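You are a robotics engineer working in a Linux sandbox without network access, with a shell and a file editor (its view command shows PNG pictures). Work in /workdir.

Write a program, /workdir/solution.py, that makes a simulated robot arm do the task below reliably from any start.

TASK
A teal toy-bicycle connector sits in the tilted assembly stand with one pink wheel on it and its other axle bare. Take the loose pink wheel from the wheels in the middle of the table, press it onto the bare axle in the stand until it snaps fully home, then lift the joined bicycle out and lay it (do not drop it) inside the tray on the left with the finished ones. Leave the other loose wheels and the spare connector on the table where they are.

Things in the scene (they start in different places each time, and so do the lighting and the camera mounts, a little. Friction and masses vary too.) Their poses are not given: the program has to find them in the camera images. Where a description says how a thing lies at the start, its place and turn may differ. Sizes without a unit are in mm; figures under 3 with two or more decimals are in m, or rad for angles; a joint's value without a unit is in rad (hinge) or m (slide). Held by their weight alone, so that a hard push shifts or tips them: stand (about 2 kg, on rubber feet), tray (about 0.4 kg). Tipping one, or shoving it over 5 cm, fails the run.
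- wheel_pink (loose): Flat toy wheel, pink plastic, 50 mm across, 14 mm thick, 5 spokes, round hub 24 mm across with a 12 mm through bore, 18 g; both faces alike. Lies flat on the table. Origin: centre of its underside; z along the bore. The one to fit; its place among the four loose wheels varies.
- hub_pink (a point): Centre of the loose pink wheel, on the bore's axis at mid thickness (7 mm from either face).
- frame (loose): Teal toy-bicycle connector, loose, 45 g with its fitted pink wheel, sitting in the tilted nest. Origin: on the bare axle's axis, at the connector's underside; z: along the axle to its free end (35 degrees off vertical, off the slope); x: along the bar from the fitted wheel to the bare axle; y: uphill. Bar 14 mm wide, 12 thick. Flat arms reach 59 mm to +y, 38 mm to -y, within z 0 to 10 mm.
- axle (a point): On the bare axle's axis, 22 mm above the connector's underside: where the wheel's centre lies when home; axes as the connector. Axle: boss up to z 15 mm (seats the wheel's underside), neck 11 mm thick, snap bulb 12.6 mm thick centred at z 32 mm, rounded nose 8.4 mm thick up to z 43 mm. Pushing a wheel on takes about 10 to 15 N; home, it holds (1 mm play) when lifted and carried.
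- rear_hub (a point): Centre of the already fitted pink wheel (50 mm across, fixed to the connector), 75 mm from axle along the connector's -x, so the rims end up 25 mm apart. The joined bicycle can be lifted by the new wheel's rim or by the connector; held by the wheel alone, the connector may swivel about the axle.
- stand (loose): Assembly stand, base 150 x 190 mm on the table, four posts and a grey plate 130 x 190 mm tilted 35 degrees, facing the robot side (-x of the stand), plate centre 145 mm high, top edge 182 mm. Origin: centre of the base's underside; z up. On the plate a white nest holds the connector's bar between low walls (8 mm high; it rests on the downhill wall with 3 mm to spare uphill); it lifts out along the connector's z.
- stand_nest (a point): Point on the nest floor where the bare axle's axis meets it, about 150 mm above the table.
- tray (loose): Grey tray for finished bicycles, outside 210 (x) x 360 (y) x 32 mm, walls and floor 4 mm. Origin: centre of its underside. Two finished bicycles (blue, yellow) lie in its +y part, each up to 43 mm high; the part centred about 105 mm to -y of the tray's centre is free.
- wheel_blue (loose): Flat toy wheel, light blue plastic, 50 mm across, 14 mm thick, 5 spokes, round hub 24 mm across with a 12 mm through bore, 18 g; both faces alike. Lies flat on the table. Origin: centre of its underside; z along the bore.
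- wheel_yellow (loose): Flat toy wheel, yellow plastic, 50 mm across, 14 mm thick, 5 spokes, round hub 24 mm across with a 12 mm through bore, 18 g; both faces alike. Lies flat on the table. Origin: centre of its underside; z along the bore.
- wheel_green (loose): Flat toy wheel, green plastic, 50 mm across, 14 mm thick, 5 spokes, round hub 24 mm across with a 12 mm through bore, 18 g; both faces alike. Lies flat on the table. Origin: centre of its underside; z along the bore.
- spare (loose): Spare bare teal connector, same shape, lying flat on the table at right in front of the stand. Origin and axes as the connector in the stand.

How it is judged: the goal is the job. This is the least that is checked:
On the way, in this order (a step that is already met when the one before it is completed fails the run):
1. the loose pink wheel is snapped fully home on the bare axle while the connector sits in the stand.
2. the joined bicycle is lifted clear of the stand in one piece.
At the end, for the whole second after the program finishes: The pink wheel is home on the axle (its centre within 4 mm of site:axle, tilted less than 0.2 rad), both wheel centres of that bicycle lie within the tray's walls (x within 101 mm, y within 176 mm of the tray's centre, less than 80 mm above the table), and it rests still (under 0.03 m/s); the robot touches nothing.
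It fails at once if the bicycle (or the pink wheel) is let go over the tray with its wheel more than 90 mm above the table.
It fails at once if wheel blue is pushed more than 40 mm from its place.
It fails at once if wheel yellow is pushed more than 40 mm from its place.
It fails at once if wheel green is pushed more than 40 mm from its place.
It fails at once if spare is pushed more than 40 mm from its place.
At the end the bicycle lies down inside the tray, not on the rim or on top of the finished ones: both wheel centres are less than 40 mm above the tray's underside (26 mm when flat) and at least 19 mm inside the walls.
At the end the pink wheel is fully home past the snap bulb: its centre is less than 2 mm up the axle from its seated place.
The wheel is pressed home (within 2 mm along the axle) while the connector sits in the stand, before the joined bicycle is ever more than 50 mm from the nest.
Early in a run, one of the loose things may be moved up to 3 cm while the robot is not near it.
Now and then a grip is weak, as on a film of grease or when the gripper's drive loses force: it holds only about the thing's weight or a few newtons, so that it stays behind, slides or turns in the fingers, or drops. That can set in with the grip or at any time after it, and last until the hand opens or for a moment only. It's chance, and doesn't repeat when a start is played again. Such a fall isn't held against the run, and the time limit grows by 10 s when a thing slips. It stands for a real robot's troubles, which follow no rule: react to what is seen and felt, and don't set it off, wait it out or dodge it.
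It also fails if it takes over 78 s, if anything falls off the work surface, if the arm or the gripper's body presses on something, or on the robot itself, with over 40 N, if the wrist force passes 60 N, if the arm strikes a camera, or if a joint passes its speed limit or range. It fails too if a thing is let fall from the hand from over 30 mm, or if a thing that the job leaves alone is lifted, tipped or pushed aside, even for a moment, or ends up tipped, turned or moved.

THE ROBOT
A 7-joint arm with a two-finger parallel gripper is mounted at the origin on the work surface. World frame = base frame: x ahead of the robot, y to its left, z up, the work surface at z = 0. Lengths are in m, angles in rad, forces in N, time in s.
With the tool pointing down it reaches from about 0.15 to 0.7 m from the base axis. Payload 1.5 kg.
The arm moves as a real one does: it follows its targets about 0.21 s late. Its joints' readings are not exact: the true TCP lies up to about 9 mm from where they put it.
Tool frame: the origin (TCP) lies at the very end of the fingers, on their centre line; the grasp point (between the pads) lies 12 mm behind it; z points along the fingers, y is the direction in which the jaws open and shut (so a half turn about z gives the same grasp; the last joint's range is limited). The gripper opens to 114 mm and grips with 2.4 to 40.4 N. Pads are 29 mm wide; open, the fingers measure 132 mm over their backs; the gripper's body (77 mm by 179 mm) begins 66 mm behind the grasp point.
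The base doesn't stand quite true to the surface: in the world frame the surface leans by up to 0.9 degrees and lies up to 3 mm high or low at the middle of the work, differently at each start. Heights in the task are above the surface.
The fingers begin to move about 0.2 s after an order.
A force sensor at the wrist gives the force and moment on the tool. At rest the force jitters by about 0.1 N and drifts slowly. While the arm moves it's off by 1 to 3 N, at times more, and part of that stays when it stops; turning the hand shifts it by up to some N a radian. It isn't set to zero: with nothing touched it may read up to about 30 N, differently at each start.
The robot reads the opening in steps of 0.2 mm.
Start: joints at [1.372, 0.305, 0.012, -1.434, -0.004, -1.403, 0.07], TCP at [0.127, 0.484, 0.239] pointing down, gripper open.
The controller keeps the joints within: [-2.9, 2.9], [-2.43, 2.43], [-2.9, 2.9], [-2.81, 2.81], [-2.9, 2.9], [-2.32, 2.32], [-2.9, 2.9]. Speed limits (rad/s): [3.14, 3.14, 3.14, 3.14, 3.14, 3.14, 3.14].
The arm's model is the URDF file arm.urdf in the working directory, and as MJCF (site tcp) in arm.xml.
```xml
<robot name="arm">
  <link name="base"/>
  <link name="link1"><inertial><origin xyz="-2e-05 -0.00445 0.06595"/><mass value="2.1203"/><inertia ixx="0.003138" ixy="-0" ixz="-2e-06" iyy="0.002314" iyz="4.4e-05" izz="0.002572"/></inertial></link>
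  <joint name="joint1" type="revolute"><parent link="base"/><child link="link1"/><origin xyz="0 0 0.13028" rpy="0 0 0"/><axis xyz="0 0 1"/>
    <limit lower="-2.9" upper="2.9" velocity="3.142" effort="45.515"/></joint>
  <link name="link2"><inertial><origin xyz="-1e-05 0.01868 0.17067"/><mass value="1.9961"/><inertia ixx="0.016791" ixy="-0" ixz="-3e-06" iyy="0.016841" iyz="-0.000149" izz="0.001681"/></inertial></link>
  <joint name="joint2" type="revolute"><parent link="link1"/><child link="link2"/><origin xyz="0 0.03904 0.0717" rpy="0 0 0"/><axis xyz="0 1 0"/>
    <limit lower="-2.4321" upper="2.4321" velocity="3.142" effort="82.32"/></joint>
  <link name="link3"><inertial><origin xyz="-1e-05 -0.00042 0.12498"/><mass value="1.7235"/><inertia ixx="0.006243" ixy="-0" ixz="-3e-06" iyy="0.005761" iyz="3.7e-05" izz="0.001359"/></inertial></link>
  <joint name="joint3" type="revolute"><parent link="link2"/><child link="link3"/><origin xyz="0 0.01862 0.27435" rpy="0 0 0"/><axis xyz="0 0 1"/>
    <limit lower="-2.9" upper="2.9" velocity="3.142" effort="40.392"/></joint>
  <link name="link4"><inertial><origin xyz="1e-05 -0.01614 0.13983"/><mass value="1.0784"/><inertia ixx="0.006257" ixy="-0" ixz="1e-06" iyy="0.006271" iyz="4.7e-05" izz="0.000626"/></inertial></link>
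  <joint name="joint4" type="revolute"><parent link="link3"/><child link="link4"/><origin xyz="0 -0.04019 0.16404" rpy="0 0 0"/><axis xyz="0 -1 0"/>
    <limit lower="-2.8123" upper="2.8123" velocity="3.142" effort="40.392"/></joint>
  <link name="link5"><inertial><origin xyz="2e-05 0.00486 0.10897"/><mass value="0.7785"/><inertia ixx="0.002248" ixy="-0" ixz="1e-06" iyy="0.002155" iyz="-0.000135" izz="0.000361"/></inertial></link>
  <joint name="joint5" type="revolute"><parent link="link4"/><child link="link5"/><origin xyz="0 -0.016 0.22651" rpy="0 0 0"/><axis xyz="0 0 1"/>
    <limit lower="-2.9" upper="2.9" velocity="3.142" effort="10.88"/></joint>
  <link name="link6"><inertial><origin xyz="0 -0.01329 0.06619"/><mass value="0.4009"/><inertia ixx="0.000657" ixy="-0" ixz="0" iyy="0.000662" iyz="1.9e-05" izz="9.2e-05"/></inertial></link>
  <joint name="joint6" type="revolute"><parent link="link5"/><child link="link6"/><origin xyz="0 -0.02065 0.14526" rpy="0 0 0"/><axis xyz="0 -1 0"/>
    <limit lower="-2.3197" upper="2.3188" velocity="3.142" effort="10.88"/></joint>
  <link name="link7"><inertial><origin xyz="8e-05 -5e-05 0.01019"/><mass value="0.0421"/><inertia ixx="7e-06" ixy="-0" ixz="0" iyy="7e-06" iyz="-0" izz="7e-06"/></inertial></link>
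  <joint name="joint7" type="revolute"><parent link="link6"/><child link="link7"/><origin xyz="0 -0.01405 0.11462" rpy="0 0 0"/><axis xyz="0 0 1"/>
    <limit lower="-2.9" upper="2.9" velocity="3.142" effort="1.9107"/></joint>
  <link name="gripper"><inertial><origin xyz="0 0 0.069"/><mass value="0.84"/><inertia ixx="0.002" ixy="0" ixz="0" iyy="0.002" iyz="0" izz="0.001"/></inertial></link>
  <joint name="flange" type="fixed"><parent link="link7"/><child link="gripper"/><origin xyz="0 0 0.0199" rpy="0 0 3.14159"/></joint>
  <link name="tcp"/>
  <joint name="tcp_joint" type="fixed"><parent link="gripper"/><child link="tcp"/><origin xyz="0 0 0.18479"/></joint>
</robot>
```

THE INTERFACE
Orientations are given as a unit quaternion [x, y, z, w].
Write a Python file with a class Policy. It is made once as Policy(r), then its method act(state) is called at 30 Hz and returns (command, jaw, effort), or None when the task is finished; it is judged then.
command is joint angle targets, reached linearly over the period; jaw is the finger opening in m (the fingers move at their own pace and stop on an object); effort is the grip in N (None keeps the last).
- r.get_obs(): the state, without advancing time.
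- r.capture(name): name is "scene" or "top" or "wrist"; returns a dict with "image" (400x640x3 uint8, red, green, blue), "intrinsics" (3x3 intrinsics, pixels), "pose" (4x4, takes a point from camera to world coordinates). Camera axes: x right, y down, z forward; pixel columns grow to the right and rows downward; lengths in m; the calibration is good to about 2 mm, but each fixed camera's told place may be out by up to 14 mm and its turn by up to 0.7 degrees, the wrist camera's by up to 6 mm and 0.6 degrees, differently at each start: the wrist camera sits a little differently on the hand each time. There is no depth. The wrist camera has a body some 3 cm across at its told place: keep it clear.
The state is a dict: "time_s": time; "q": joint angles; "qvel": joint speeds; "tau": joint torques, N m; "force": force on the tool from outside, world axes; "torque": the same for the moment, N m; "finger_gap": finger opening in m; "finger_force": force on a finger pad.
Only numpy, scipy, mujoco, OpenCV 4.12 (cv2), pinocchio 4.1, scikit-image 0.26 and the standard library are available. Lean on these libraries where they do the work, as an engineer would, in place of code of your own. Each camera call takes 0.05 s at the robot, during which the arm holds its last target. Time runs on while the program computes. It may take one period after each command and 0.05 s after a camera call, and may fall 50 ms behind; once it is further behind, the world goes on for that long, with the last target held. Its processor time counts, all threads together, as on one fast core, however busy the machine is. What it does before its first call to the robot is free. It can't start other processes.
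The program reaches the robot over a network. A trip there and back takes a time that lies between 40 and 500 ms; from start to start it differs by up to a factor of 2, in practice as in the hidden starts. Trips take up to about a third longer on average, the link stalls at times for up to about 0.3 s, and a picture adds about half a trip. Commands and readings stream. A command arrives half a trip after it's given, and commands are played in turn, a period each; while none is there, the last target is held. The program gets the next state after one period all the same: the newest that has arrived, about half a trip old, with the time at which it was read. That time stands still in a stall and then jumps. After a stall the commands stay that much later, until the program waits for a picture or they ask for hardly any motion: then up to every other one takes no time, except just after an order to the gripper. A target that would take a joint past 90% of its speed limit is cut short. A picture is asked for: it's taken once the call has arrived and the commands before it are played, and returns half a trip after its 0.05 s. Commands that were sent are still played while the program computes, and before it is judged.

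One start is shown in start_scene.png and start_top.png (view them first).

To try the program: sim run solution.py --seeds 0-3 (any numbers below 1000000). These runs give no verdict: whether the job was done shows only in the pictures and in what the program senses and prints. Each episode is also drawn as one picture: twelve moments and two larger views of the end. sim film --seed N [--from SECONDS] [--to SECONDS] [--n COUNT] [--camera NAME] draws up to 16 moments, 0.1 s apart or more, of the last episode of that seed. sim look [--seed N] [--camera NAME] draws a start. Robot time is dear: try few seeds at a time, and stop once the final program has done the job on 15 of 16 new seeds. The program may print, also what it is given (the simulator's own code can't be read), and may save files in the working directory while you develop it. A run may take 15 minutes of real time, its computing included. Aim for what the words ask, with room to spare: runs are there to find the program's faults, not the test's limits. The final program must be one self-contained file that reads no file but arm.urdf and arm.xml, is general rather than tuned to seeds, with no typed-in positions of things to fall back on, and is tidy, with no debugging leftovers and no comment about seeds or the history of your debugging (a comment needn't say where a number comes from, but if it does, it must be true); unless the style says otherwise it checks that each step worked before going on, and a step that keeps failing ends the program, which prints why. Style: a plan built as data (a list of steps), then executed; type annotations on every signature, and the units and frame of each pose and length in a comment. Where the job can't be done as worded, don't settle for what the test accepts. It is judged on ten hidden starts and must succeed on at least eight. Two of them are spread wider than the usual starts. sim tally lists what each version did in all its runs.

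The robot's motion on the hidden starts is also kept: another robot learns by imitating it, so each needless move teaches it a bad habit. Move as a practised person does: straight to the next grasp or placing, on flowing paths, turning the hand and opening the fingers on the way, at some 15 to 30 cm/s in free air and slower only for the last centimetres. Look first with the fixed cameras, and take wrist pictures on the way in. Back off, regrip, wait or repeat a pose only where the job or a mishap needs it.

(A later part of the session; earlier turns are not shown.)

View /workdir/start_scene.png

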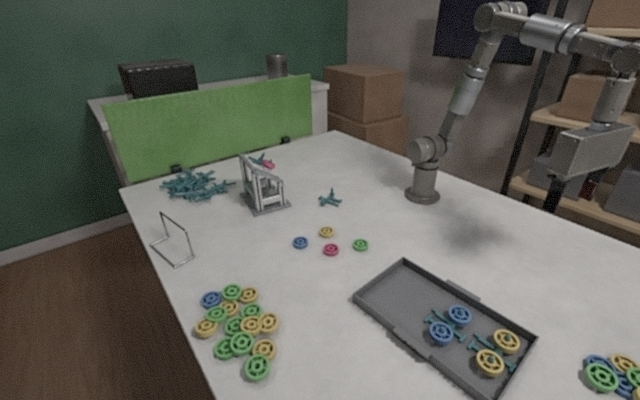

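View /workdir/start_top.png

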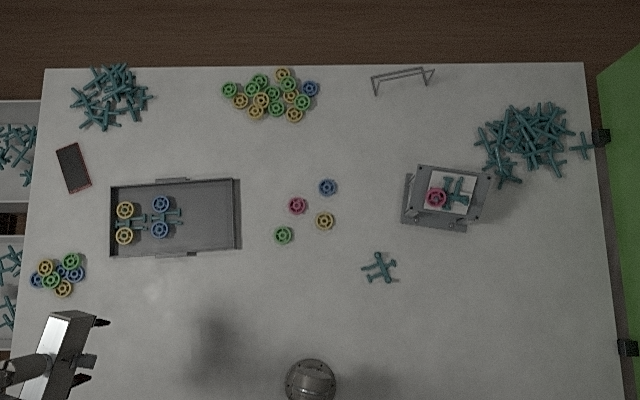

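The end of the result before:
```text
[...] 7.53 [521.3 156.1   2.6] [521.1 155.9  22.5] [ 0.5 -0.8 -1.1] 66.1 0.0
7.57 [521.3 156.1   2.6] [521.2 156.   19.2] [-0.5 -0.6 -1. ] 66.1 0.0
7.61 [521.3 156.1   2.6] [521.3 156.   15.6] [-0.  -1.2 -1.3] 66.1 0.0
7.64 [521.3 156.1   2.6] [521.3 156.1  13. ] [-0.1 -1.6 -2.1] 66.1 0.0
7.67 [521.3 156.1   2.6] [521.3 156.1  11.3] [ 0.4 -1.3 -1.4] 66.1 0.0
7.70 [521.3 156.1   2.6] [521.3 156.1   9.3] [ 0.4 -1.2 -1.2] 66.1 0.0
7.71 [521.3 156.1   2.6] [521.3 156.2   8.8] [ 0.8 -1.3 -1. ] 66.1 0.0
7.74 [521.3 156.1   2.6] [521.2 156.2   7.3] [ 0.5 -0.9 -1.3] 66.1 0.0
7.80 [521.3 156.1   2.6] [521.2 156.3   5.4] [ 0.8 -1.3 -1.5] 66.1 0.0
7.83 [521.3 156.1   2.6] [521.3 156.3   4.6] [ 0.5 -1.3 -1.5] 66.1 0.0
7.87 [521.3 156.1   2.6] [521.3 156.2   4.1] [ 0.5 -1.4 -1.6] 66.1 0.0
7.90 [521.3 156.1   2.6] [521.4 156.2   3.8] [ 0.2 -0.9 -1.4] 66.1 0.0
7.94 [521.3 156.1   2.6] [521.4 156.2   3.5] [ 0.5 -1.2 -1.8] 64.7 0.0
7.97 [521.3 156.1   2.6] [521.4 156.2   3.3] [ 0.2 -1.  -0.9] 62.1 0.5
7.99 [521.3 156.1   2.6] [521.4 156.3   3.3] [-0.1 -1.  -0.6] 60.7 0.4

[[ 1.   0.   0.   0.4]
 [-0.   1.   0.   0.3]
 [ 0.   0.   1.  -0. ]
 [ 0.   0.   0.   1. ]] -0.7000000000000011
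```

```bash
cd /workdir && sim run dev/logged.py --seeds 108; sim tally | tail -2; python dev/audit.py -4
```

```text
seed 108: ran (23.88 s, 0.25 s of it while the program computed)
  peaks (forces smoothed over 0.04 s; joint_speed as a share of its limit): {'wrist_N': 20.26, 'joint_speed': 0.64}
  printed:
      0.6 s  survey: done
      grasp 74 -1 [800.   36.1 244.6]
      loose 0.88 [521.6 156.5   7.2] [-23.    3.    0.2] 0.4 1.0
      grasp -1 -1 [ 19.8  36.1 244.6]
      5.1 s  pick wheel: done
      5.9 s  line up: the wheel slipped out of the fingers
      grasp 74 -1 [ 16.7  31.7 244.3]
      loose 0.86 [518.1 155.2   7.3] [ 1.1 -0.7  0.1] 0.4 1.0
      grasp -1 -1 [ 15.9  33.  243.4]
      8.7 s  pick wheel: done
      held 0.97 [-0.8  0.2 -3.2] 0.6
      conn 0.89 [-19.   16.3 -13.1]
      held 0.97 [-1.   0.1 -2.8] 0.9
      conn 0.95 [-0.1  0.2  0.8]
     12.7 s  line up: done
      pressed 17 N with the hand -3.1 mm from the seat
     15.4 s  press: done
      held 0.93 [-1.1 -0.1 -2.9] 0.8
      swivel 76 0.46 10.96582
      tray [376.5 327.    0.3] [ 9. 15.  0.] [ 2.5 -1.   0. ] 0.114
     18.2 s  carry: done
      landed -1.3031711117361122 3.940189289571217 [ 0.1  0.1 -1.1]
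     21.3 s  lay: done
      bike 0.85 1
     22.4 s  confirm: done
    saved data/run_065420_.pkl939
seed 108 drawn, picture: /workdir/pics/film_41_108.png
1 run
version 20, dev/logged.py: 1 runs, on seeds 108; peak wrist force 20 N, highest fall 2 mm, largest shift of a thing to be left alone 0 mm
The program as it stands hasn't run.
064226_.pkl125 new-rear z 0.5 snap 4.3 side 1.2 touch 10 hubs [  37.1 -114.1   23.6  -37.7 -118.6   25.9]
064448_.pkl91 new-rear z -0.6 snap 3.2 side 1.5 touch 10 hubs [  36.7 -114.4   27.4  -38.3 -117.2   28.1]
065022_.pkl939 new-rear z 0.0 snap 4.5 side 1.4 touch 11 hubs [  37.6 -113.6   26.8  -37.4 -115.1   26.4]
065420_.pkl939 new-rear z -0.8 snap 4.3 side 1.1 touch 10 hubs [  37.7 -113.5   26.3  -37.3 -113.7   25.5]
```

```bash
cd /workdir && python - <<'E'
import sys; sys.path.insert(0,'dev')
from show import *
L,P,X=load('-1')
for t0,t1 in ((4.6,6.1),(8.4,9.3)):
    f0=None
    for s,q,j,e in L[::2]:
        if t0<=s['time_s']<=t1:
            if f0 is None: f0=s['force']
            print('%.2f'%s['time_s'],fk(s['q'])[:3,3]*1e3,s['force']-f0,round(s['finger_gap']*1e3,1),round(s['finger_force'],1),j,e)
    print()
E
```

```text
4.62 [522.3 158.5  13.5] [0. 0. 0.] 66.1 0.0 0.0 32.0
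4.68 [522.1 158.    9.8] [-0.   0.3 -0.3] 66.1 0.0 0.0 32.0
4.76 [521.9 157.3   6.7] [-0.3  0.7  0.1] 66.1 0.0 0.0 32.0
4.82 [521.9 156.9   5.3] [-0.4  0.4  0.4] 66.1 0.0 0.0 32.0
4.88 [522.  156.6   4.5] [-0.7  0.5 -0.3] 65.9 0.0 0.0 32.0
4.92 [522.  156.4   4.2] [-0.5  0.8  0.3] 63.5 0.0 0.0 32.0
5.02 [522.1 156.    3.7] [-0.4  0.3  0.4] 53.7 0.0 0.0 32.0
5.09 [522.1 155.9   3.6] [-0.6  0.4  0.7] 49.6 32.0 0.0 32.0
5.16 [522.1 156.    3.6] [-0.7  0.1  0.8] 49.6 32.0 0.0 32.0
5.21 [522.1 156.    3.6] [-0.5  0.4  1. ] 49.6 32.0 0.0 32.0
5.26 [522.2 156.1   3.6] [0.  0.5 1. ] 49.8 13.5 0.0 32.0
5.34 [522.  156.1   3.4] [-0.4  0.6  0.9] 49.9 1.6 0.0 32.0
5.43 [522.  156.2   3.4] [-0.   0.3  1.7] 49.9 1.5 0.0 32.0
5.48 [521.5 156.1   3.4] [0.2 0.3 2.5] 49.9 1.8 0.0 32.0
5.55 [518.9 155.7   4.3] [-0.9  0.5 -0.7] 49.9 0.7 0.0 32.0
5.63 [517.2 155.2  11. ] [ 0.6  0.6 -1.1] 49.9 1.2 0.0 32.0
5.70 [518.2 155.5  21.5] [ 0.2  0.8 -1.3] 43.0 0.0 0.0 32.0
5.76 [519.  155.7  32.5] [-0.2  0.5  0.4] 29.9 0.0 0.0 32.0
5.80 [519.4 155.8  40.3] [-0.7  1.4  1.2] 20.5 0.0 0.0 32.0
5.90 [519.4 154.1  57.4] [ 0.4  1.5 -0.2] 3.2 0.0 0.0 32.0

8.45 [518.4 155.5   5.6] [0. 0. 0.] 66.1 0.0 0.0 32.0
8.51 [518.4 155.4   4.8] [-0.2  0.3  0.3] 66.1 0.0 0.0 32.0
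8.57 [518.4 155.4   4.2] [-0.2  0.5  0.1] 62.9 0.0 0.0 32.0
8.62 [518.4 155.3   4. ] [-0.1  0.5  0.4] 59.1 0.0 0.0 32.0
8.72 [518.4 155.2   3.8] [-0.4  0.6  0. ] 49.8 32.0 0.0 32.0
8.78 [518.4 155.3   3.7] [-0.2  0.6  0.9] 49.6 32.0 0.0 32.0
8.82 [518.4 155.3   3.7] [-0.4  0.3  1.2] 49.6 32.0 0.0 32.0
8.89 [518.4 155.3   3.7] [-0.4  0.3  1.3] 49.6 32.0 0.0 32.0
8.95 [518.4 155.3   3.7] [-0.4  0.6  1.6] 49.6 32.0 0.0 32.0
9.04 [518.4 155.3   3.7] [-0.3  0.5  2.1] 49.6 32.0 0.0 32.0
9.11 [518.4 155.3   3.7] [-0.2  0.8  1.8] 49.6 32.0 0.0 32.0
9.18 [517.1 154.8   3.8] [0.3 1.  0.7] 49.6 32.0 0.0 32.0
9.25 [514.  153.8   6.6] [-1.1  0.5 -1.2] 49.6 32.0 0.0 32.0
9.30 [514.  153.6  12.1] [-0.1  0.9 -0.9] 49.6 32.0 0.0 32.0
```

```bash
cd /workdir && md5sum solution.py; grep -c DBG solution.py; sim run solution.py --seeds 112-115; python dev/ends.py 112 113 114 115; sim tally | tail -1
```

View /tmp/a.png

```text
d82834b2ed772ac6b8e1a6cae8a2a2af  solution.py
0
seed 112: ran (19.74 s, 0.19 s of it while the program computed)
  peaks (forces smoothed over 0.04 s; joint_speed as a share of its limit): {'wrist_N': 25.75, 'joint_speed': 0.43}
  printed:
      0.7 s  survey: done
      5.2 s  pick wheel: done
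      8.8 s  line up: done
     11.1 s  press: done
     14.0 s  carry: done
     17.1 s  lay: done
     18.3 s  confirm: done
seed 113: ran (20.19 s, 0.17 s of it while the program computed)
  peaks (forces smoothed over 0.04 s; joint_speed as a share of its limit): {'wrist_N': 21.5, 'joint_speed': 0.4}
  printed:
      0.6 s  survey: done
      5.2 s  pick wheel: done
      8.8 s  line up: done
     11.8 s  press: done
     14.9 s  carry: done
     17.7 s  lay: done
     18.8 s  confirm: done
seed 114: ran (19.33 s, 0.2 s of it while the program computed)
  peaks (forces smoothed over 0.04 s; joint_speed as a share of its limit): {'wrist_N': 21.34, 'joint_speed': 0.45}
  printed:
      0.6 s  survey: done
      5.2 s  pick wheel: done
      8.3 s  line up: done
     11.0 s  press: done
     13.5 s  carry: done
     16.8 s  lay: done
     18.0 s  confirm: done
seed 115: ran (20.93 s, 0.17 s of it while the program computed)
  peaks (forces smoothed over 0.04 s; joint_speed as a share of its limit): {'wrist_N': 21.44, 'joint_speed': 0.41}
  printed:
      0.9 s  survey: done
      5.2 s  pick wheel: done
      9.1 s  line up: done
     12.1 s  press: done
     15.1 s  carry: done
     18.3 s  lay: done
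     19.5 s  confirm: done
seed 112 drawn, picture: /workdir/pics/film_45_112.png
seed 113 drawn, picture: /workdir/pics/film_45_113.png
seed 114 drawn, picture: /workdir/pics/film_45_114.png
seed 115 drawn, picture: /workdir/pics/film_45_115.png
4 run
version 21, solution.py as it stands: 4 runs, on seeds 112-115; peak wrist force 26 N, highest fall 2 mm, largest shift of a thing to be left alone 0 mm
```

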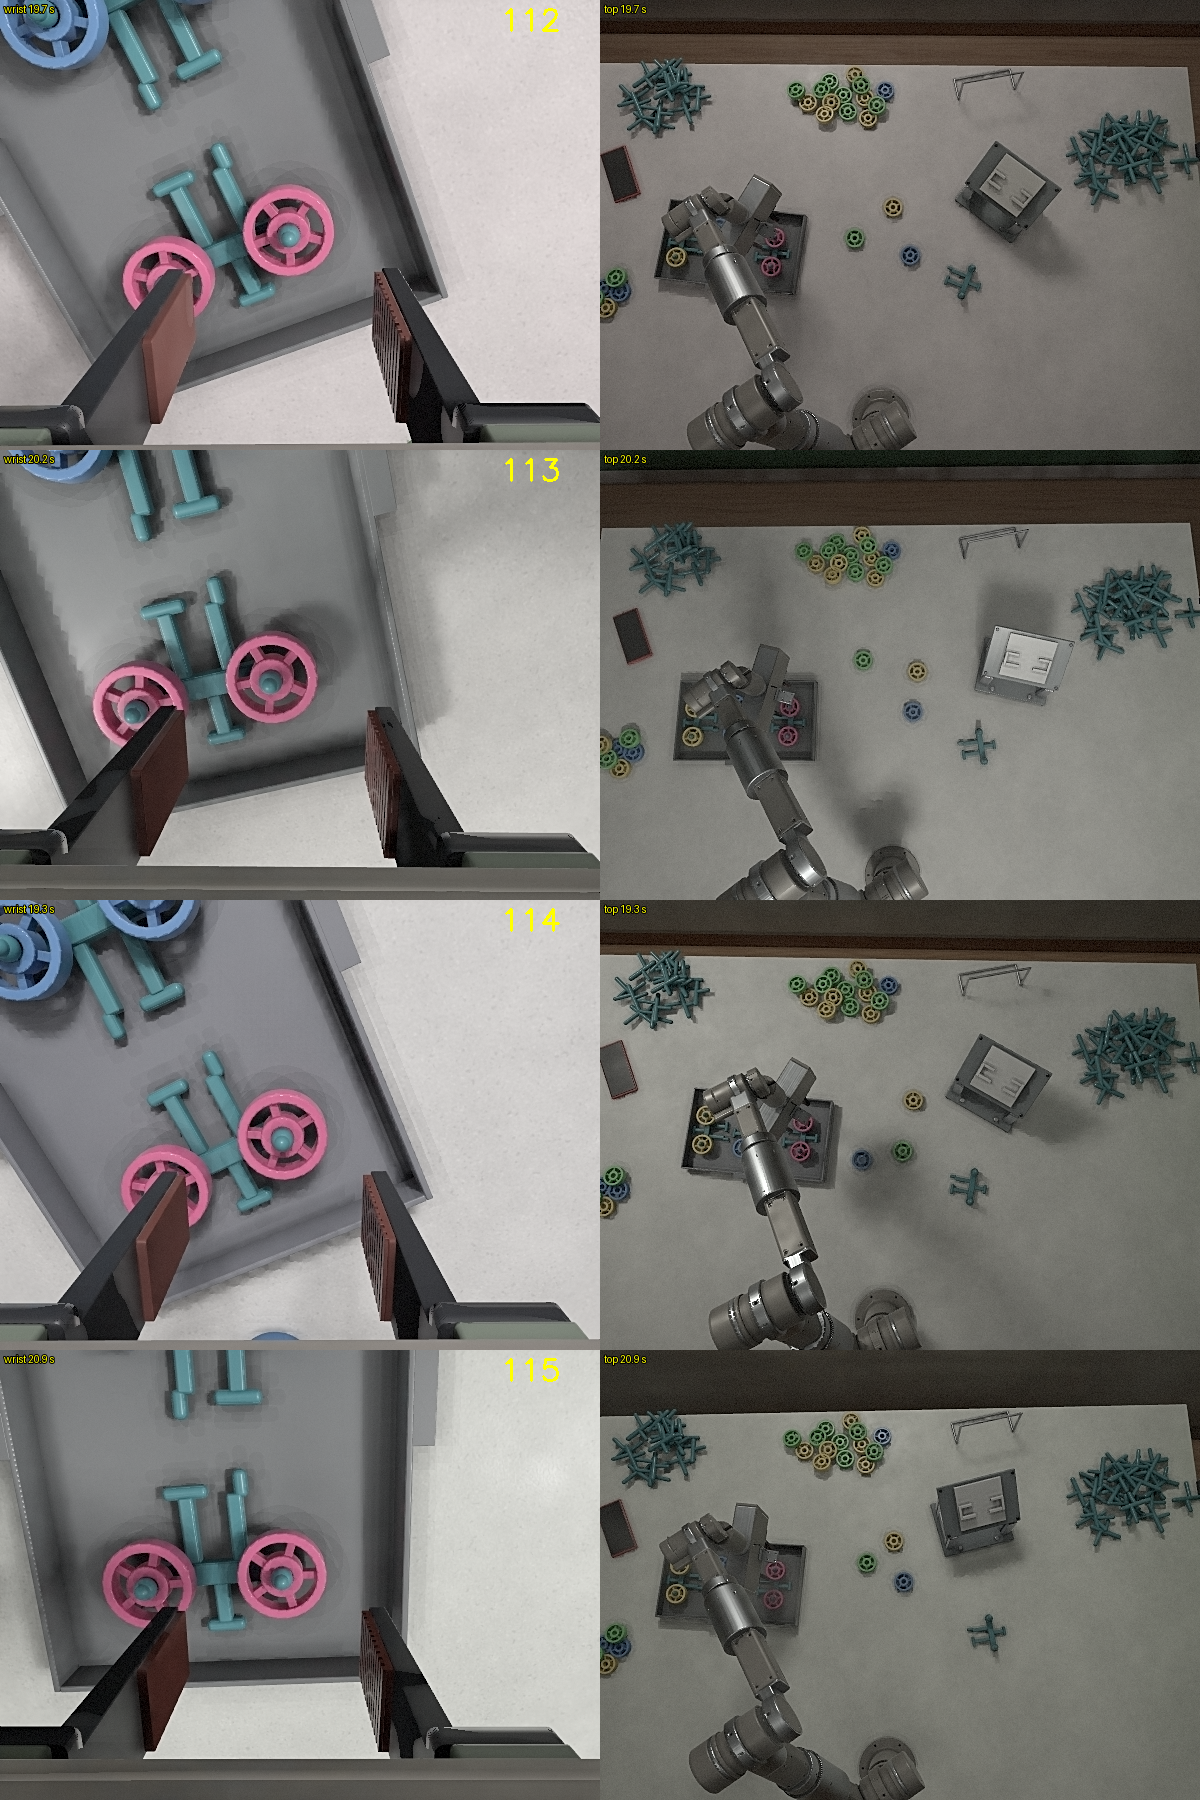

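```bash
cd /workdir && sim run solution.py --seeds 116-119; python dev/ends.py 116 117 118 119; sim tally | tail -1
```

View /tmp/a.png

```text
seed 116: ran (19.54 s, 0.19 s of it while the program computed)
  peaks (forces smoothed over 0.04 s; joint_speed as a share of its limit): {'wrist_N': 20.41, 'joint_speed': 0.36}
  printed:
      0.6 s  survey: done
      5.4 s  pick wheel: done
      8.9 s  line up: done
     11.4 s  press: done
     14.2 s  carry: done
     17.0 s  lay: done
     18.2 s  confirm: done
seed 117: ran (19.73 s, 0.15 s of it while the program computed)
  peaks (forces smoothed over 0.04 s; joint_speed as a share of its limit): {'wrist_N': 24.1, 'joint_speed': 0.32}
  printed:
      0.7 s  survey: done
      5.5 s  pick wheel: done
      9.0 s  line up: done
     11.3 s  press: done
     14.3 s  carry: done
     17.2 s  lay: done
     18.3 s  confirm: done
seed 118: ran (20.42 s, 0.21 s of it while the program computed)
  peaks (forces smoothed over 0.04 s; joint_speed as a share of its limit): {'wrist_N': 23.86, 'joint_speed': 0.38}
  printed:
      0.6 s  survey: done
      4.7 s  pick wheel: done
      8.8 s  line up: done
     11.9 s  press: done
     15.3 s  carry: done
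     18.0 s  lay: done
     19.1 s  confirm: done
seed 119: ran (27.9 s, 0.32 s of it while the program computed)
  peaks (forces smoothed over 0.04 s; joint_speed as a share of its limit): {'wrist_N': 20.35, 'joint_speed': 0.23}
  printed:
      0.5 s  survey: done
      5.0 s  pick wheel: done
      7.2 s  line up: the wheel has turned in the fingers
     14.2 s  pick wheel: done
     17.6 s  line up: done
     19.8 s  press: done
     22.6 s  carry: done
     25.4 s  lay: done
     26.5 s  confirm: done
seed 116 drawn, picture: /workdir/pics/film_49_116.png
seed 117 drawn, picture: /workdir/pics/film_49_117.png
seed 118 drawn, picture: /workdir/pics/film_49_118.png
seed 119 drawn, picture: /workdir/pics/film_49_119.png
4 run
version 21, solution.py as it stands: 8 runs, on seeds 112-119; peak wrist force 26 N, highest fall 3 mm, largest shift of a thing to be left alone 0 mm
```

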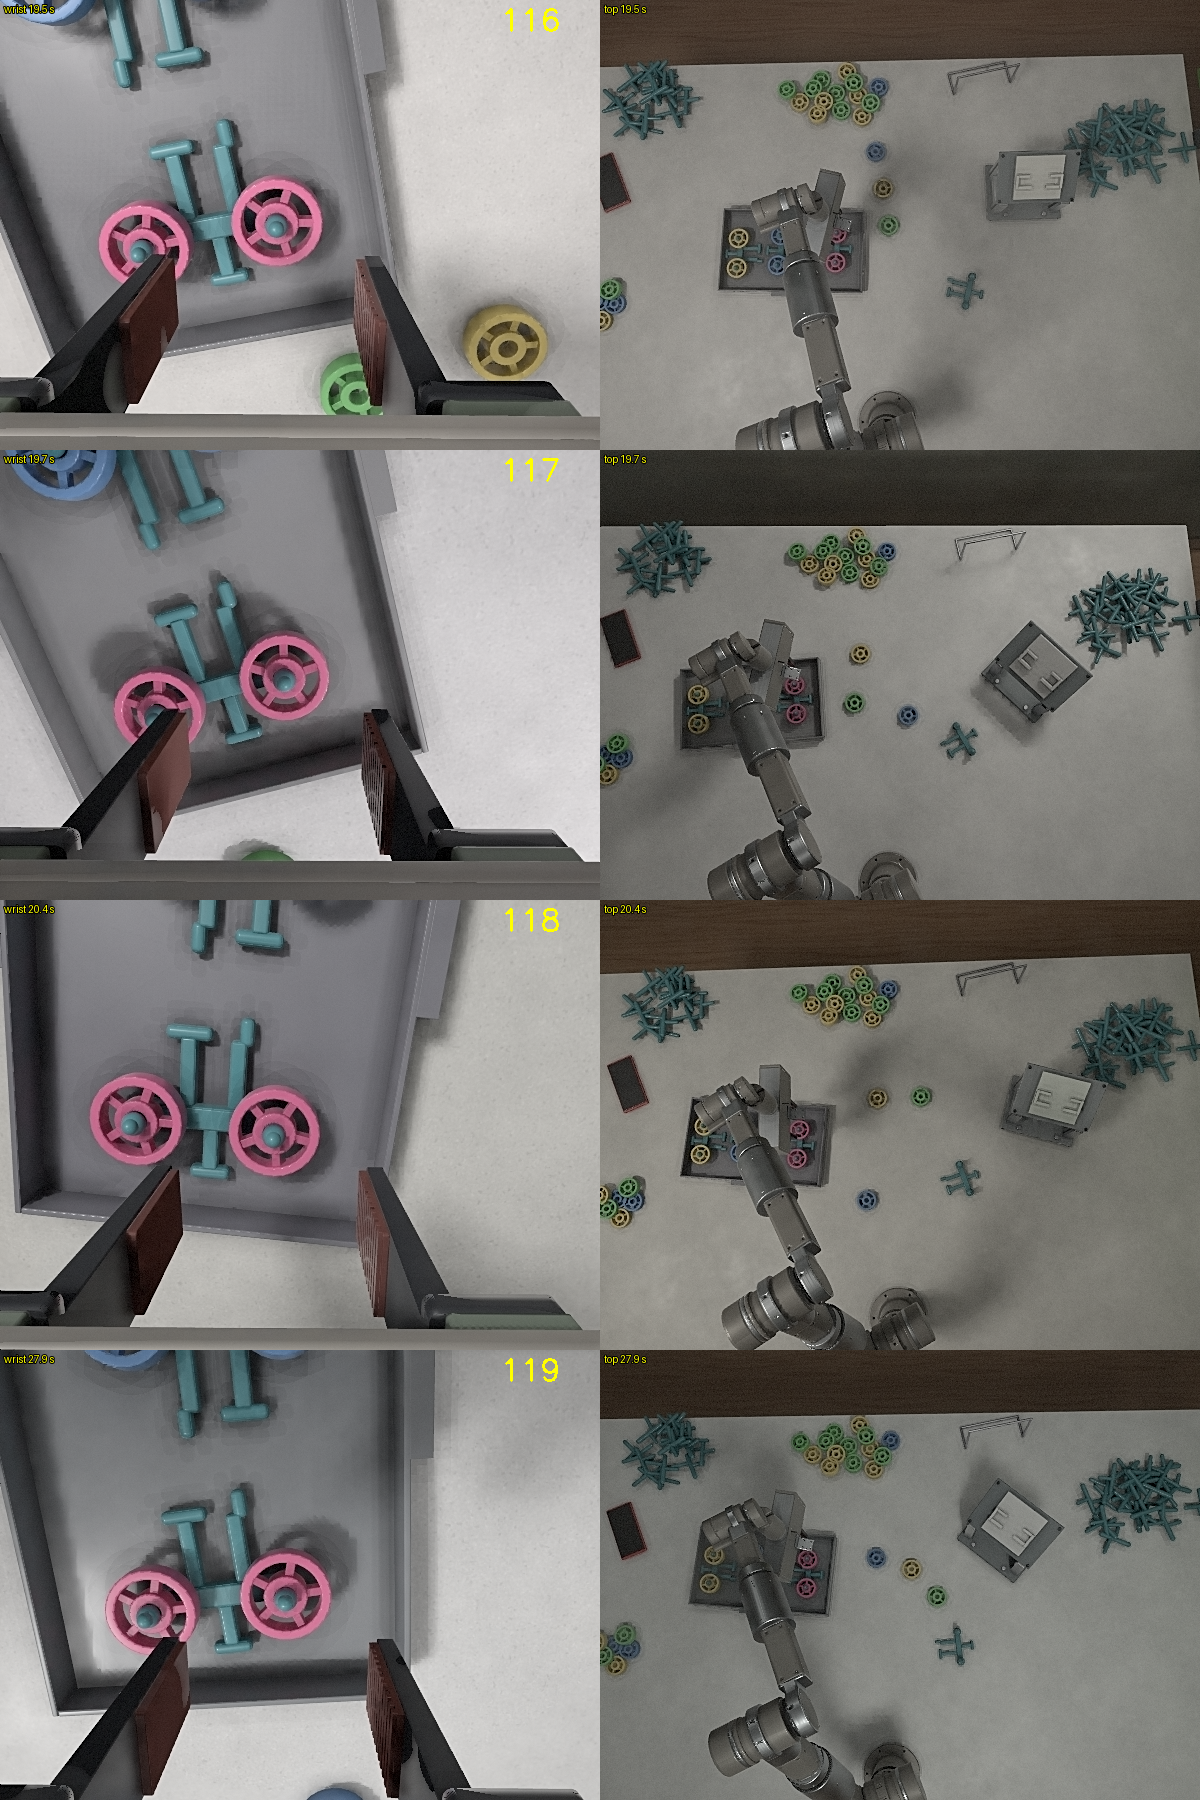

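```bash
cd /workdir && sim film --seed 119 --from 4.8 --to 14.4 --n 16 --camera wrist; sim run solution.py --seeds 120-123; python dev/ends.py 120 121 122 123; sim tally | tail -1; cp $(ls -t pics/part_*_119.png | head -1) /tmp/b.png
```

View /tmp/b.png

View /tmp/a.png

```text
picture: /workdir/pics/part_2_119.png
seed 120: ran (18.96 s, 0.26 s of it while the program computed)
  peaks (forces smoothed over 0.04 s; joint_speed as a share of its limit): {'wrist_N': 24.87, 'joint_speed': 0.51}
  printed:
      0.5 s  survey: done
      4.9 s  pick wheel: done
      8.5 s  line up: done
     10.8 s  press: done
     13.6 s  carry: done
     16.5 s  lay: done
     17.6 s  confirm: done
seed 121: ran (20.85 s, 0.18 s of it while the program computed)
  peaks (forces smoothed over 0.04 s; joint_speed as a share of its limit): {'wrist_N': 21.94, 'joint_speed': 0.36}
  printed:
      0.7 s  survey: done
      5.0 s  pick wheel: done
      9.2 s  line up: done
     12.0 s  press: done
     15.5 s  carry: done
     18.4 s  lay: done
     19.4 s  confirm: done
seed 122: ran (19.4 s, 0.33 s of it while the program computed)
  peaks (forces smoothed over 0.04 s; joint_speed as a share of its limit): {'wrist_N': 17.56, 'joint_speed': 0.34}
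  printed:
      0.6 s  survey: done
      4.8 s  pick wheel: done
      8.7 s  line up: done
     11.0 s  press: done
     14.0 s  carry: done
     16.9 s  lay: done
     18.0 s  confirm: done
seed 123: ran (19.36 s, 0.15 s of it while the program computed)
  peaks (forces smoothed over 0.04 s; joint_speed as a share of its limit): {'wrist_N': 23.65, 'joint_speed': 0.37}
  printed:
      0.5 s  survey: done
      4.8 s  pick wheel: done
      8.3 s  line up: done
     10.7 s  press: done
     13.7 s  carry: done
     16.8 s  lay: done
     18.0 s  confirm: done
seed 120 drawn, picture: /workdir/pics/film_53_120.png
seed 121 drawn, picture: /workdir/pics/film_53_121.png
seed 122 drawn, picture: /workdir/pics/film_53_122.png
seed 123 drawn, picture: /workdir/pics/film_53_123.png
4 run
version 21, solution.py as it stands: 12 runs, on seeds 112-123; peak wrist force 26 N, highest fall 3 mm, largest shift of a thing to be left alone 0 mm
```

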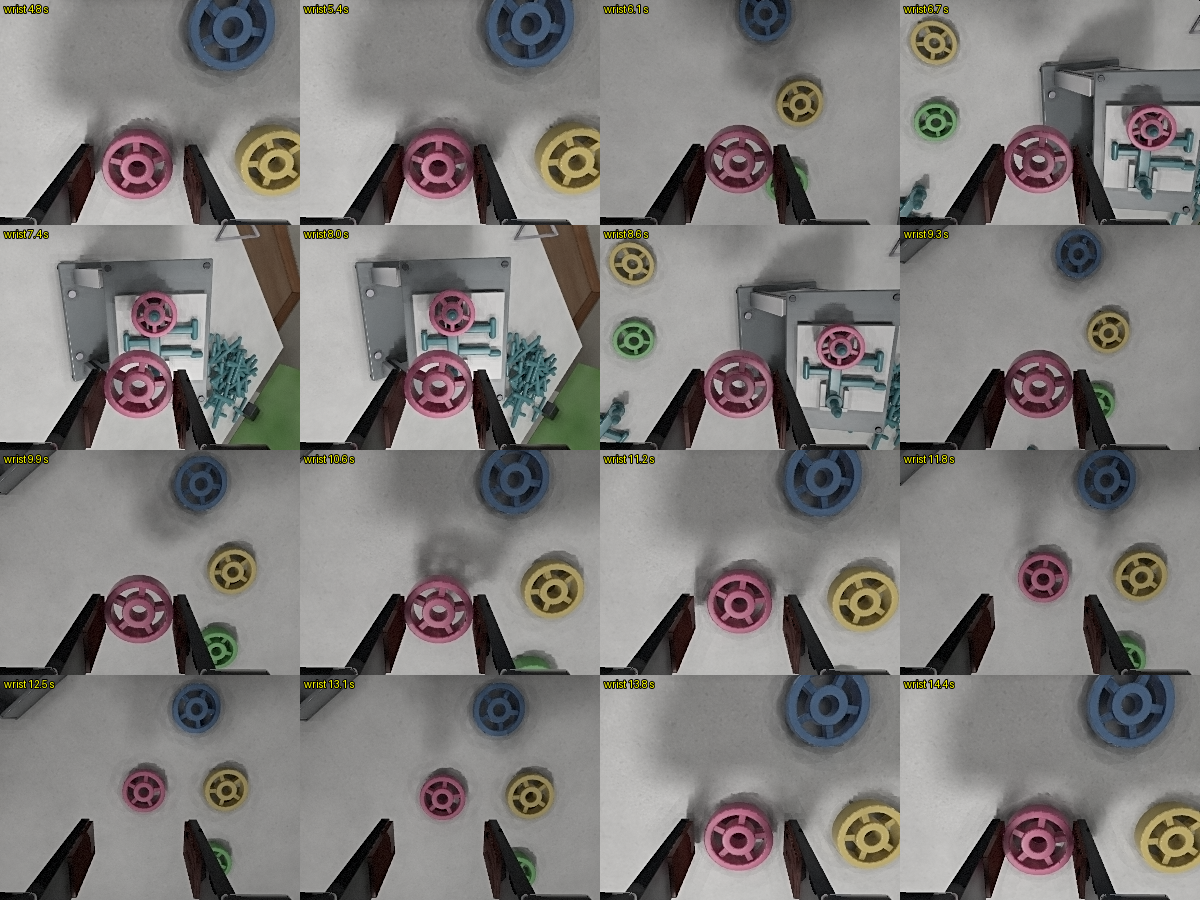

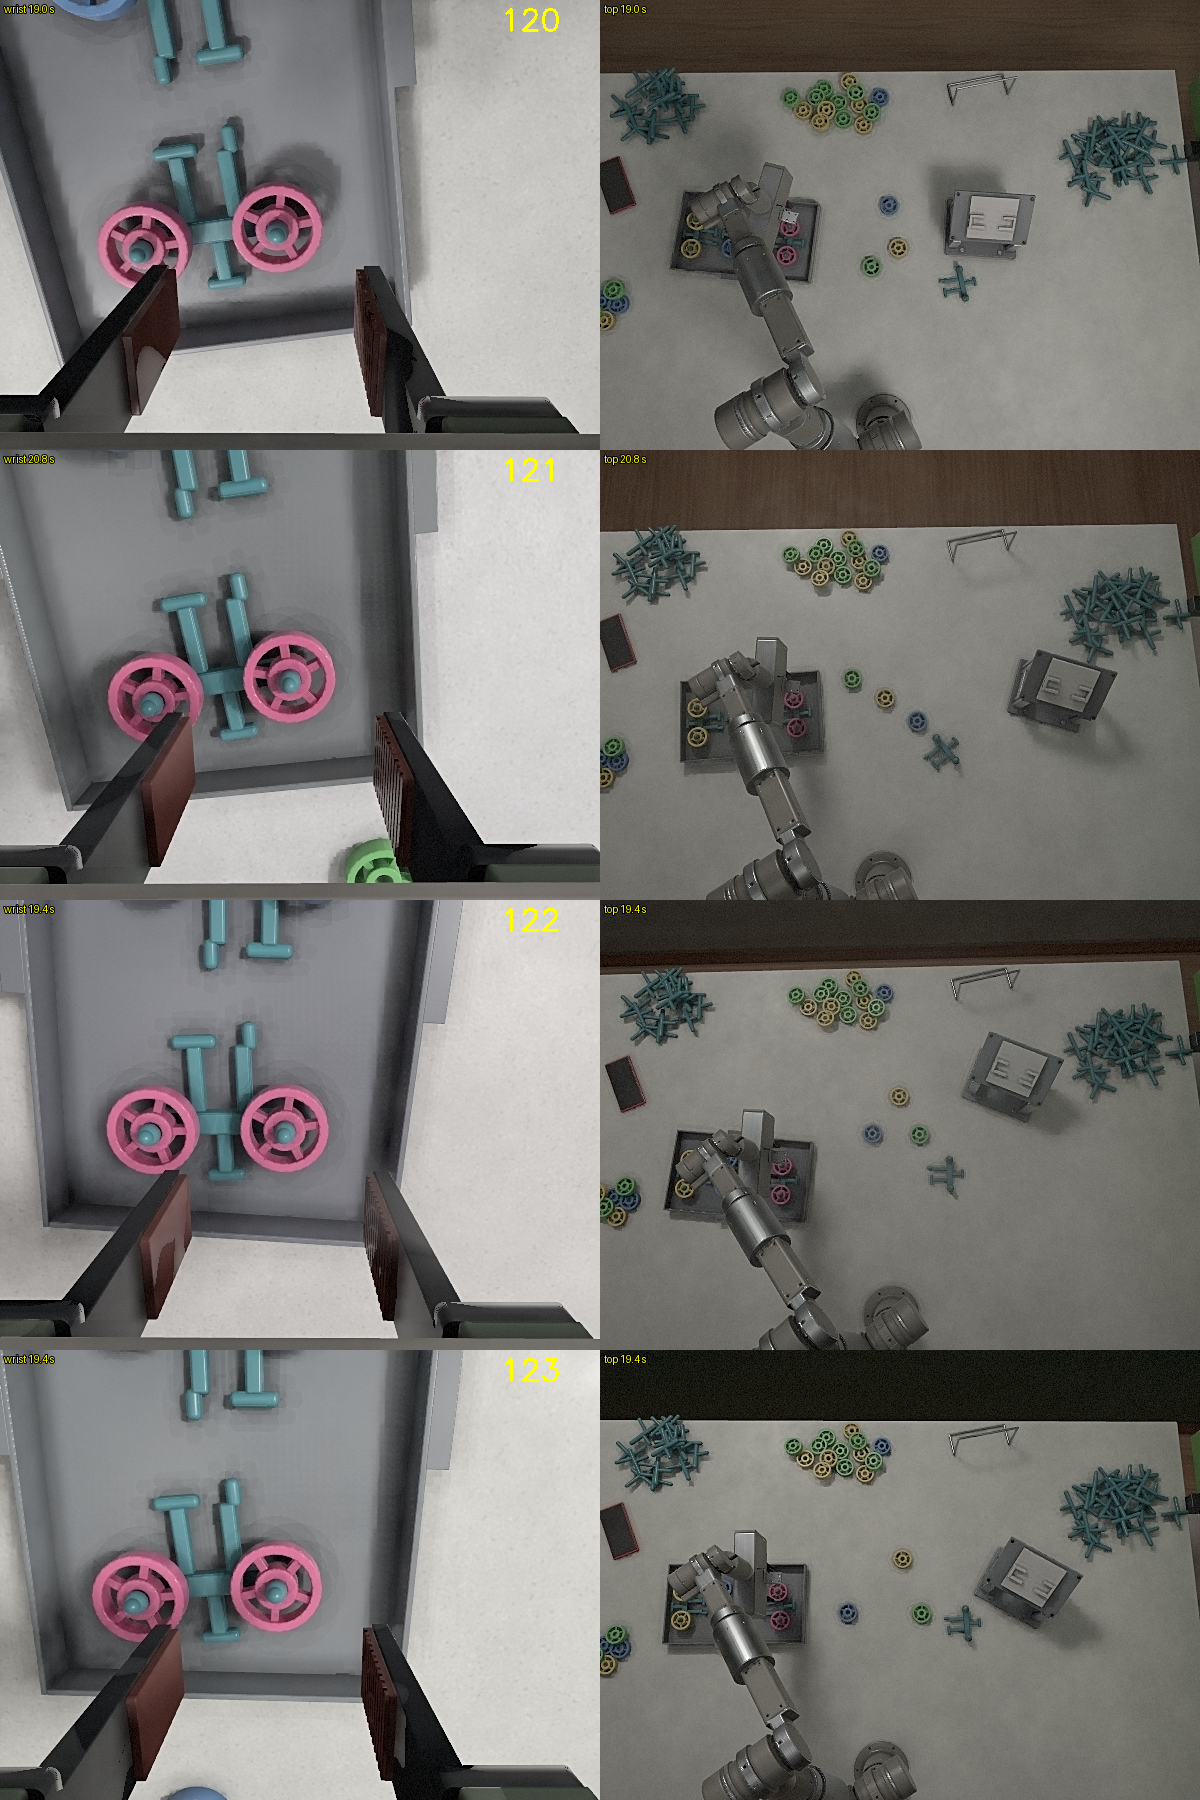

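```bash
cd /workdir && sim film --seed 119 --from 7.3 --to 16.4 --n 2 --camera wrist; cp $(ls -t pics/part_*_119.png | head -1) /tmp/b.png; python -c "
import cv2; im=cv2.imread('/tmp/b.png'); print(im.shape); cv2.imwrite('/tmp/b.png',cv2.resize(im,None,fx=1.5,fy=1.5,interpolation=cv2.INTER_CUBIC))"; sim run solution.py --seeds 124-127; python dev/ends.py 124 125 126 127; sim tally | tail -1
```

View /tmp/b.png

View /tmp/a.png

```text
picture: /workdir/pics/part_3_119.png
(450, 1200, 3)
seed 124: ran (20.01 s, 0.19 s of it while the program computed)
  peaks (forces smoothed over 0.04 s; joint_speed as a share of its limit): {'wrist_N': 20.22, 'joint_speed': 0.34}
  printed:
      0.7 s  survey: done
      5.8 s  pick wheel: done
      9.2 s  line up: done
     12.1 s  press: done
     14.8 s  carry: done
     17.5 s  lay: done
     18.6 s  confirm: done
seed 125: ran (18.67 s, 0.22 s of it while the program computed)
  peaks (forces smoothed over 0.04 s; joint_speed as a share of its limit): {'wrist_N': 25.38, 'joint_speed': 0.46}
  printed:
      0.5 s  survey: done
      5.0 s  pick wheel: done
      8.3 s  line up: done
     10.7 s  press: done
     13.5 s  carry: done
     16.2 s  lay: done
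     17.3 s  confirm: done
seed 126: ran (20.13 s, 0.21 s of it while the program computed)
  peaks (forces smoothed over 0.04 s; joint_speed as a share of its limit): {'wrist_N': 25.47, 'joint_speed': 0.3}
  printed:
      0.7 s  survey: done
      5.4 s  pick wheel: done
      9.1 s  line up: done
     11.5 s  press: done
     14.4 s  carry: done
     17.6 s  lay: done
     18.7 s  confirm: done
seed 127: ran (18.96 s, 0.19 s of it while the program computed)
  peaks (forces smoothed over 0.04 s; joint_speed as a share of its limit): {'wrist_N': 20.39, 'joint_speed': 0.31}
  printed:
      0.7 s  survey: done
      5.1 s  pick wheel: done
      8.6 s  line up: done
     10.9 s  press: done
     13.7 s  carry: done
     16.4 s  lay: done
     17.6 s  confirm: done
seed 124 drawn, picture: /workdir/pics/film_57_124.png
seed 125 drawn, picture: /workdir/pics/film_57_125.png
seed 126 drawn, picture: /workdir/pics/film_57_126.png
seed 127 drawn, picture: /workdir/pics/film_57_127.png
4 run
version 21, solution.py as it stands: 16 runs, on seeds 112-127; peak wrist force 26 N, highest fall 3 mm, largest shift of a thing to be left alone 0 mm
```

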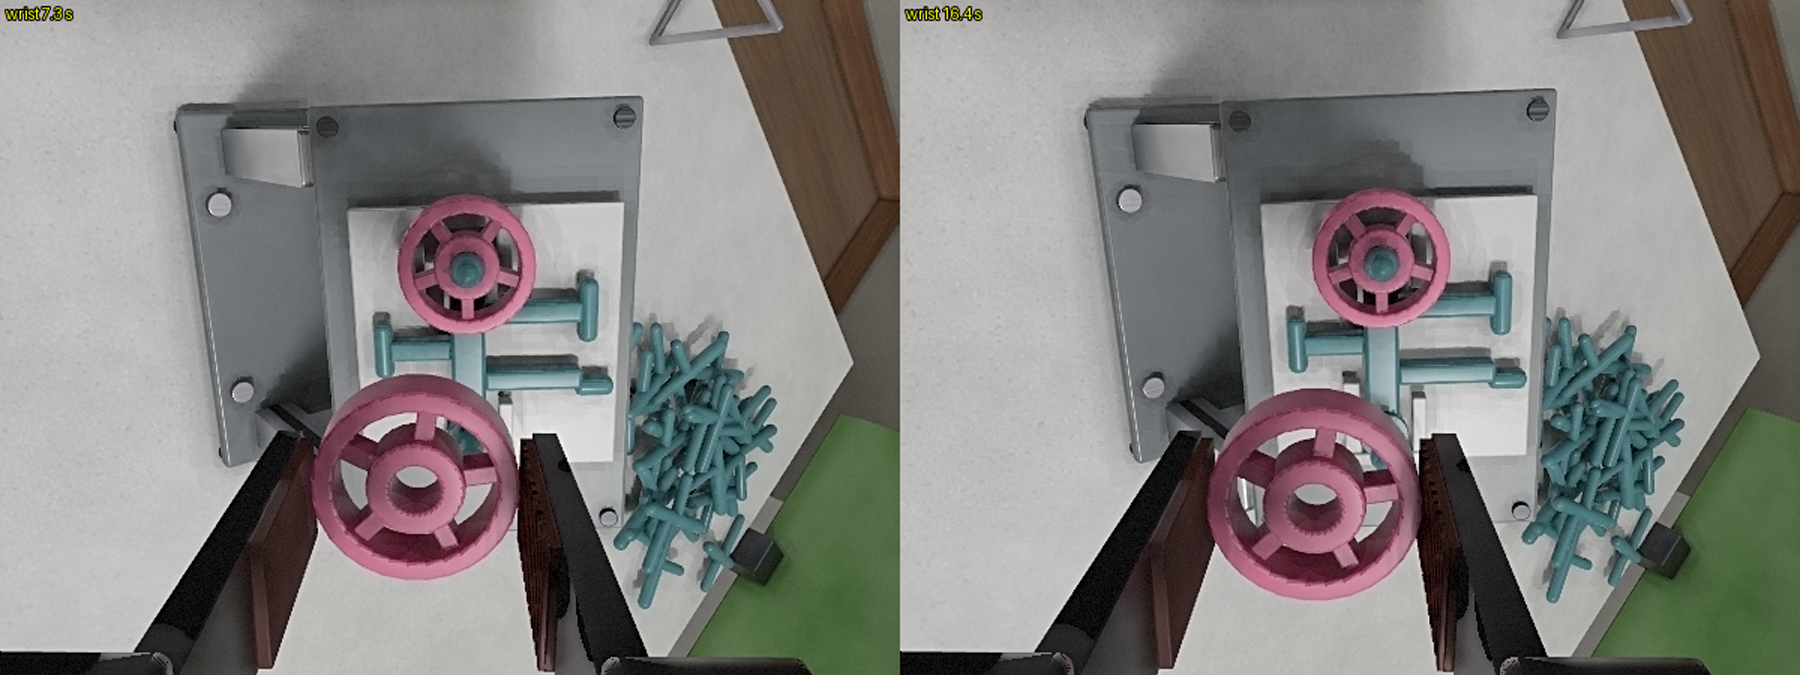

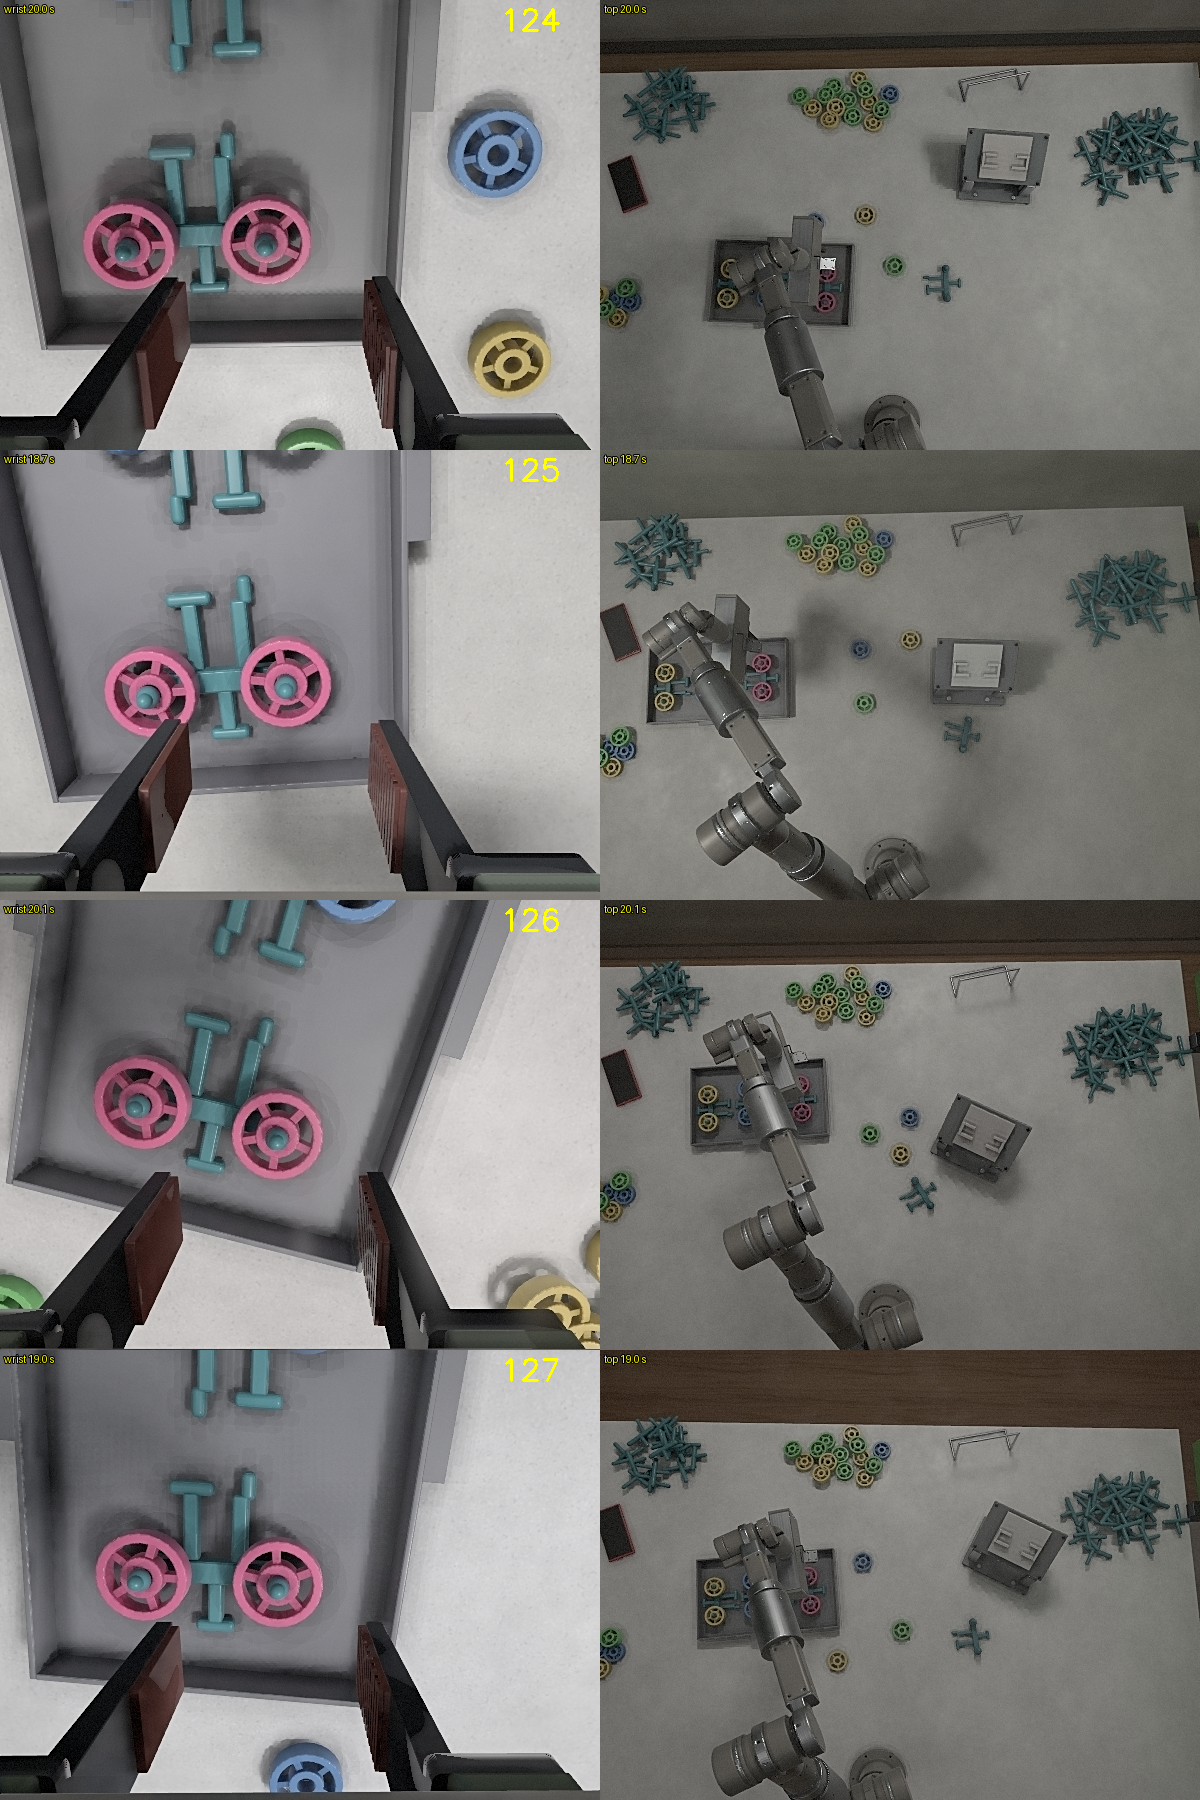

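```bash
cd /workdir && md5sum solution.py; grep -niE "seed|debug|DBG|todo|open\(|pickle|imwrite" solution.py; grep -n "print(\|from_xml" solution.py; python - <<'E'
import ast
t=ast.parse(open('solution.py').read())
bad=[f.name for f in ast.walk(t) if isinstance(f,ast.FunctionDef) and (f.returns is None or any(a.annotation is None and a.arg not in('self','cls') for a in f.args.args))]
print('unannotated:',bad)
E
sim tally | tail -6
```

```text
d82834b2ed772ac6b8e1a6cae8a2a2af  solution.py
595:        self.model = mujoco.MjModel.from_xml_path("arm.xml")
1317:                print(f"{job.arm.state['time_s']:5.1f} s  {step.name}: done")
1321:            print(f"{job.arm.state['time_s']:5.1f} s  {step.name}: {mishap}")
1324:                print(f"Stopped: '{step.name}' keeps failing, last because {mishap}.")
unannotated: []
version 16, dev/logged.py: 1 runs, on seeds 1; peak wrist force 20 N, highest fall 2 mm, largest shift of a thing to be left alone 0 mm
version 17, dev/fault.py: 1 runs, on seeds 8; peak wrist force 18 N, highest fall 2 mm, largest shift of a thing to be left alone 0 mm
version 18, solution.py: 12 runs, on seeds 100-111; peak wrist force 39 N, highest fall 2 mm, largest shift of a thing to be left alone 2 mm
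version 19, dev/logged.py: 1 runs, on seeds 108; peak wrist force 40 N, highest fall 2 mm, largest shift of a thing to be left alone 2 mm
version 20, dev/logged.py: 1 runs, on seeds 108; peak wrist force 20 N, highest fall 2 mm, largest shift of a thing to be left alone 0 mm
version 21, solution.py as it stands: 16 runs, on seeds 112-127; peak wrist force 26 N, highest fall 3 mm, largest shift of a thing to be left alone 0 mm
```

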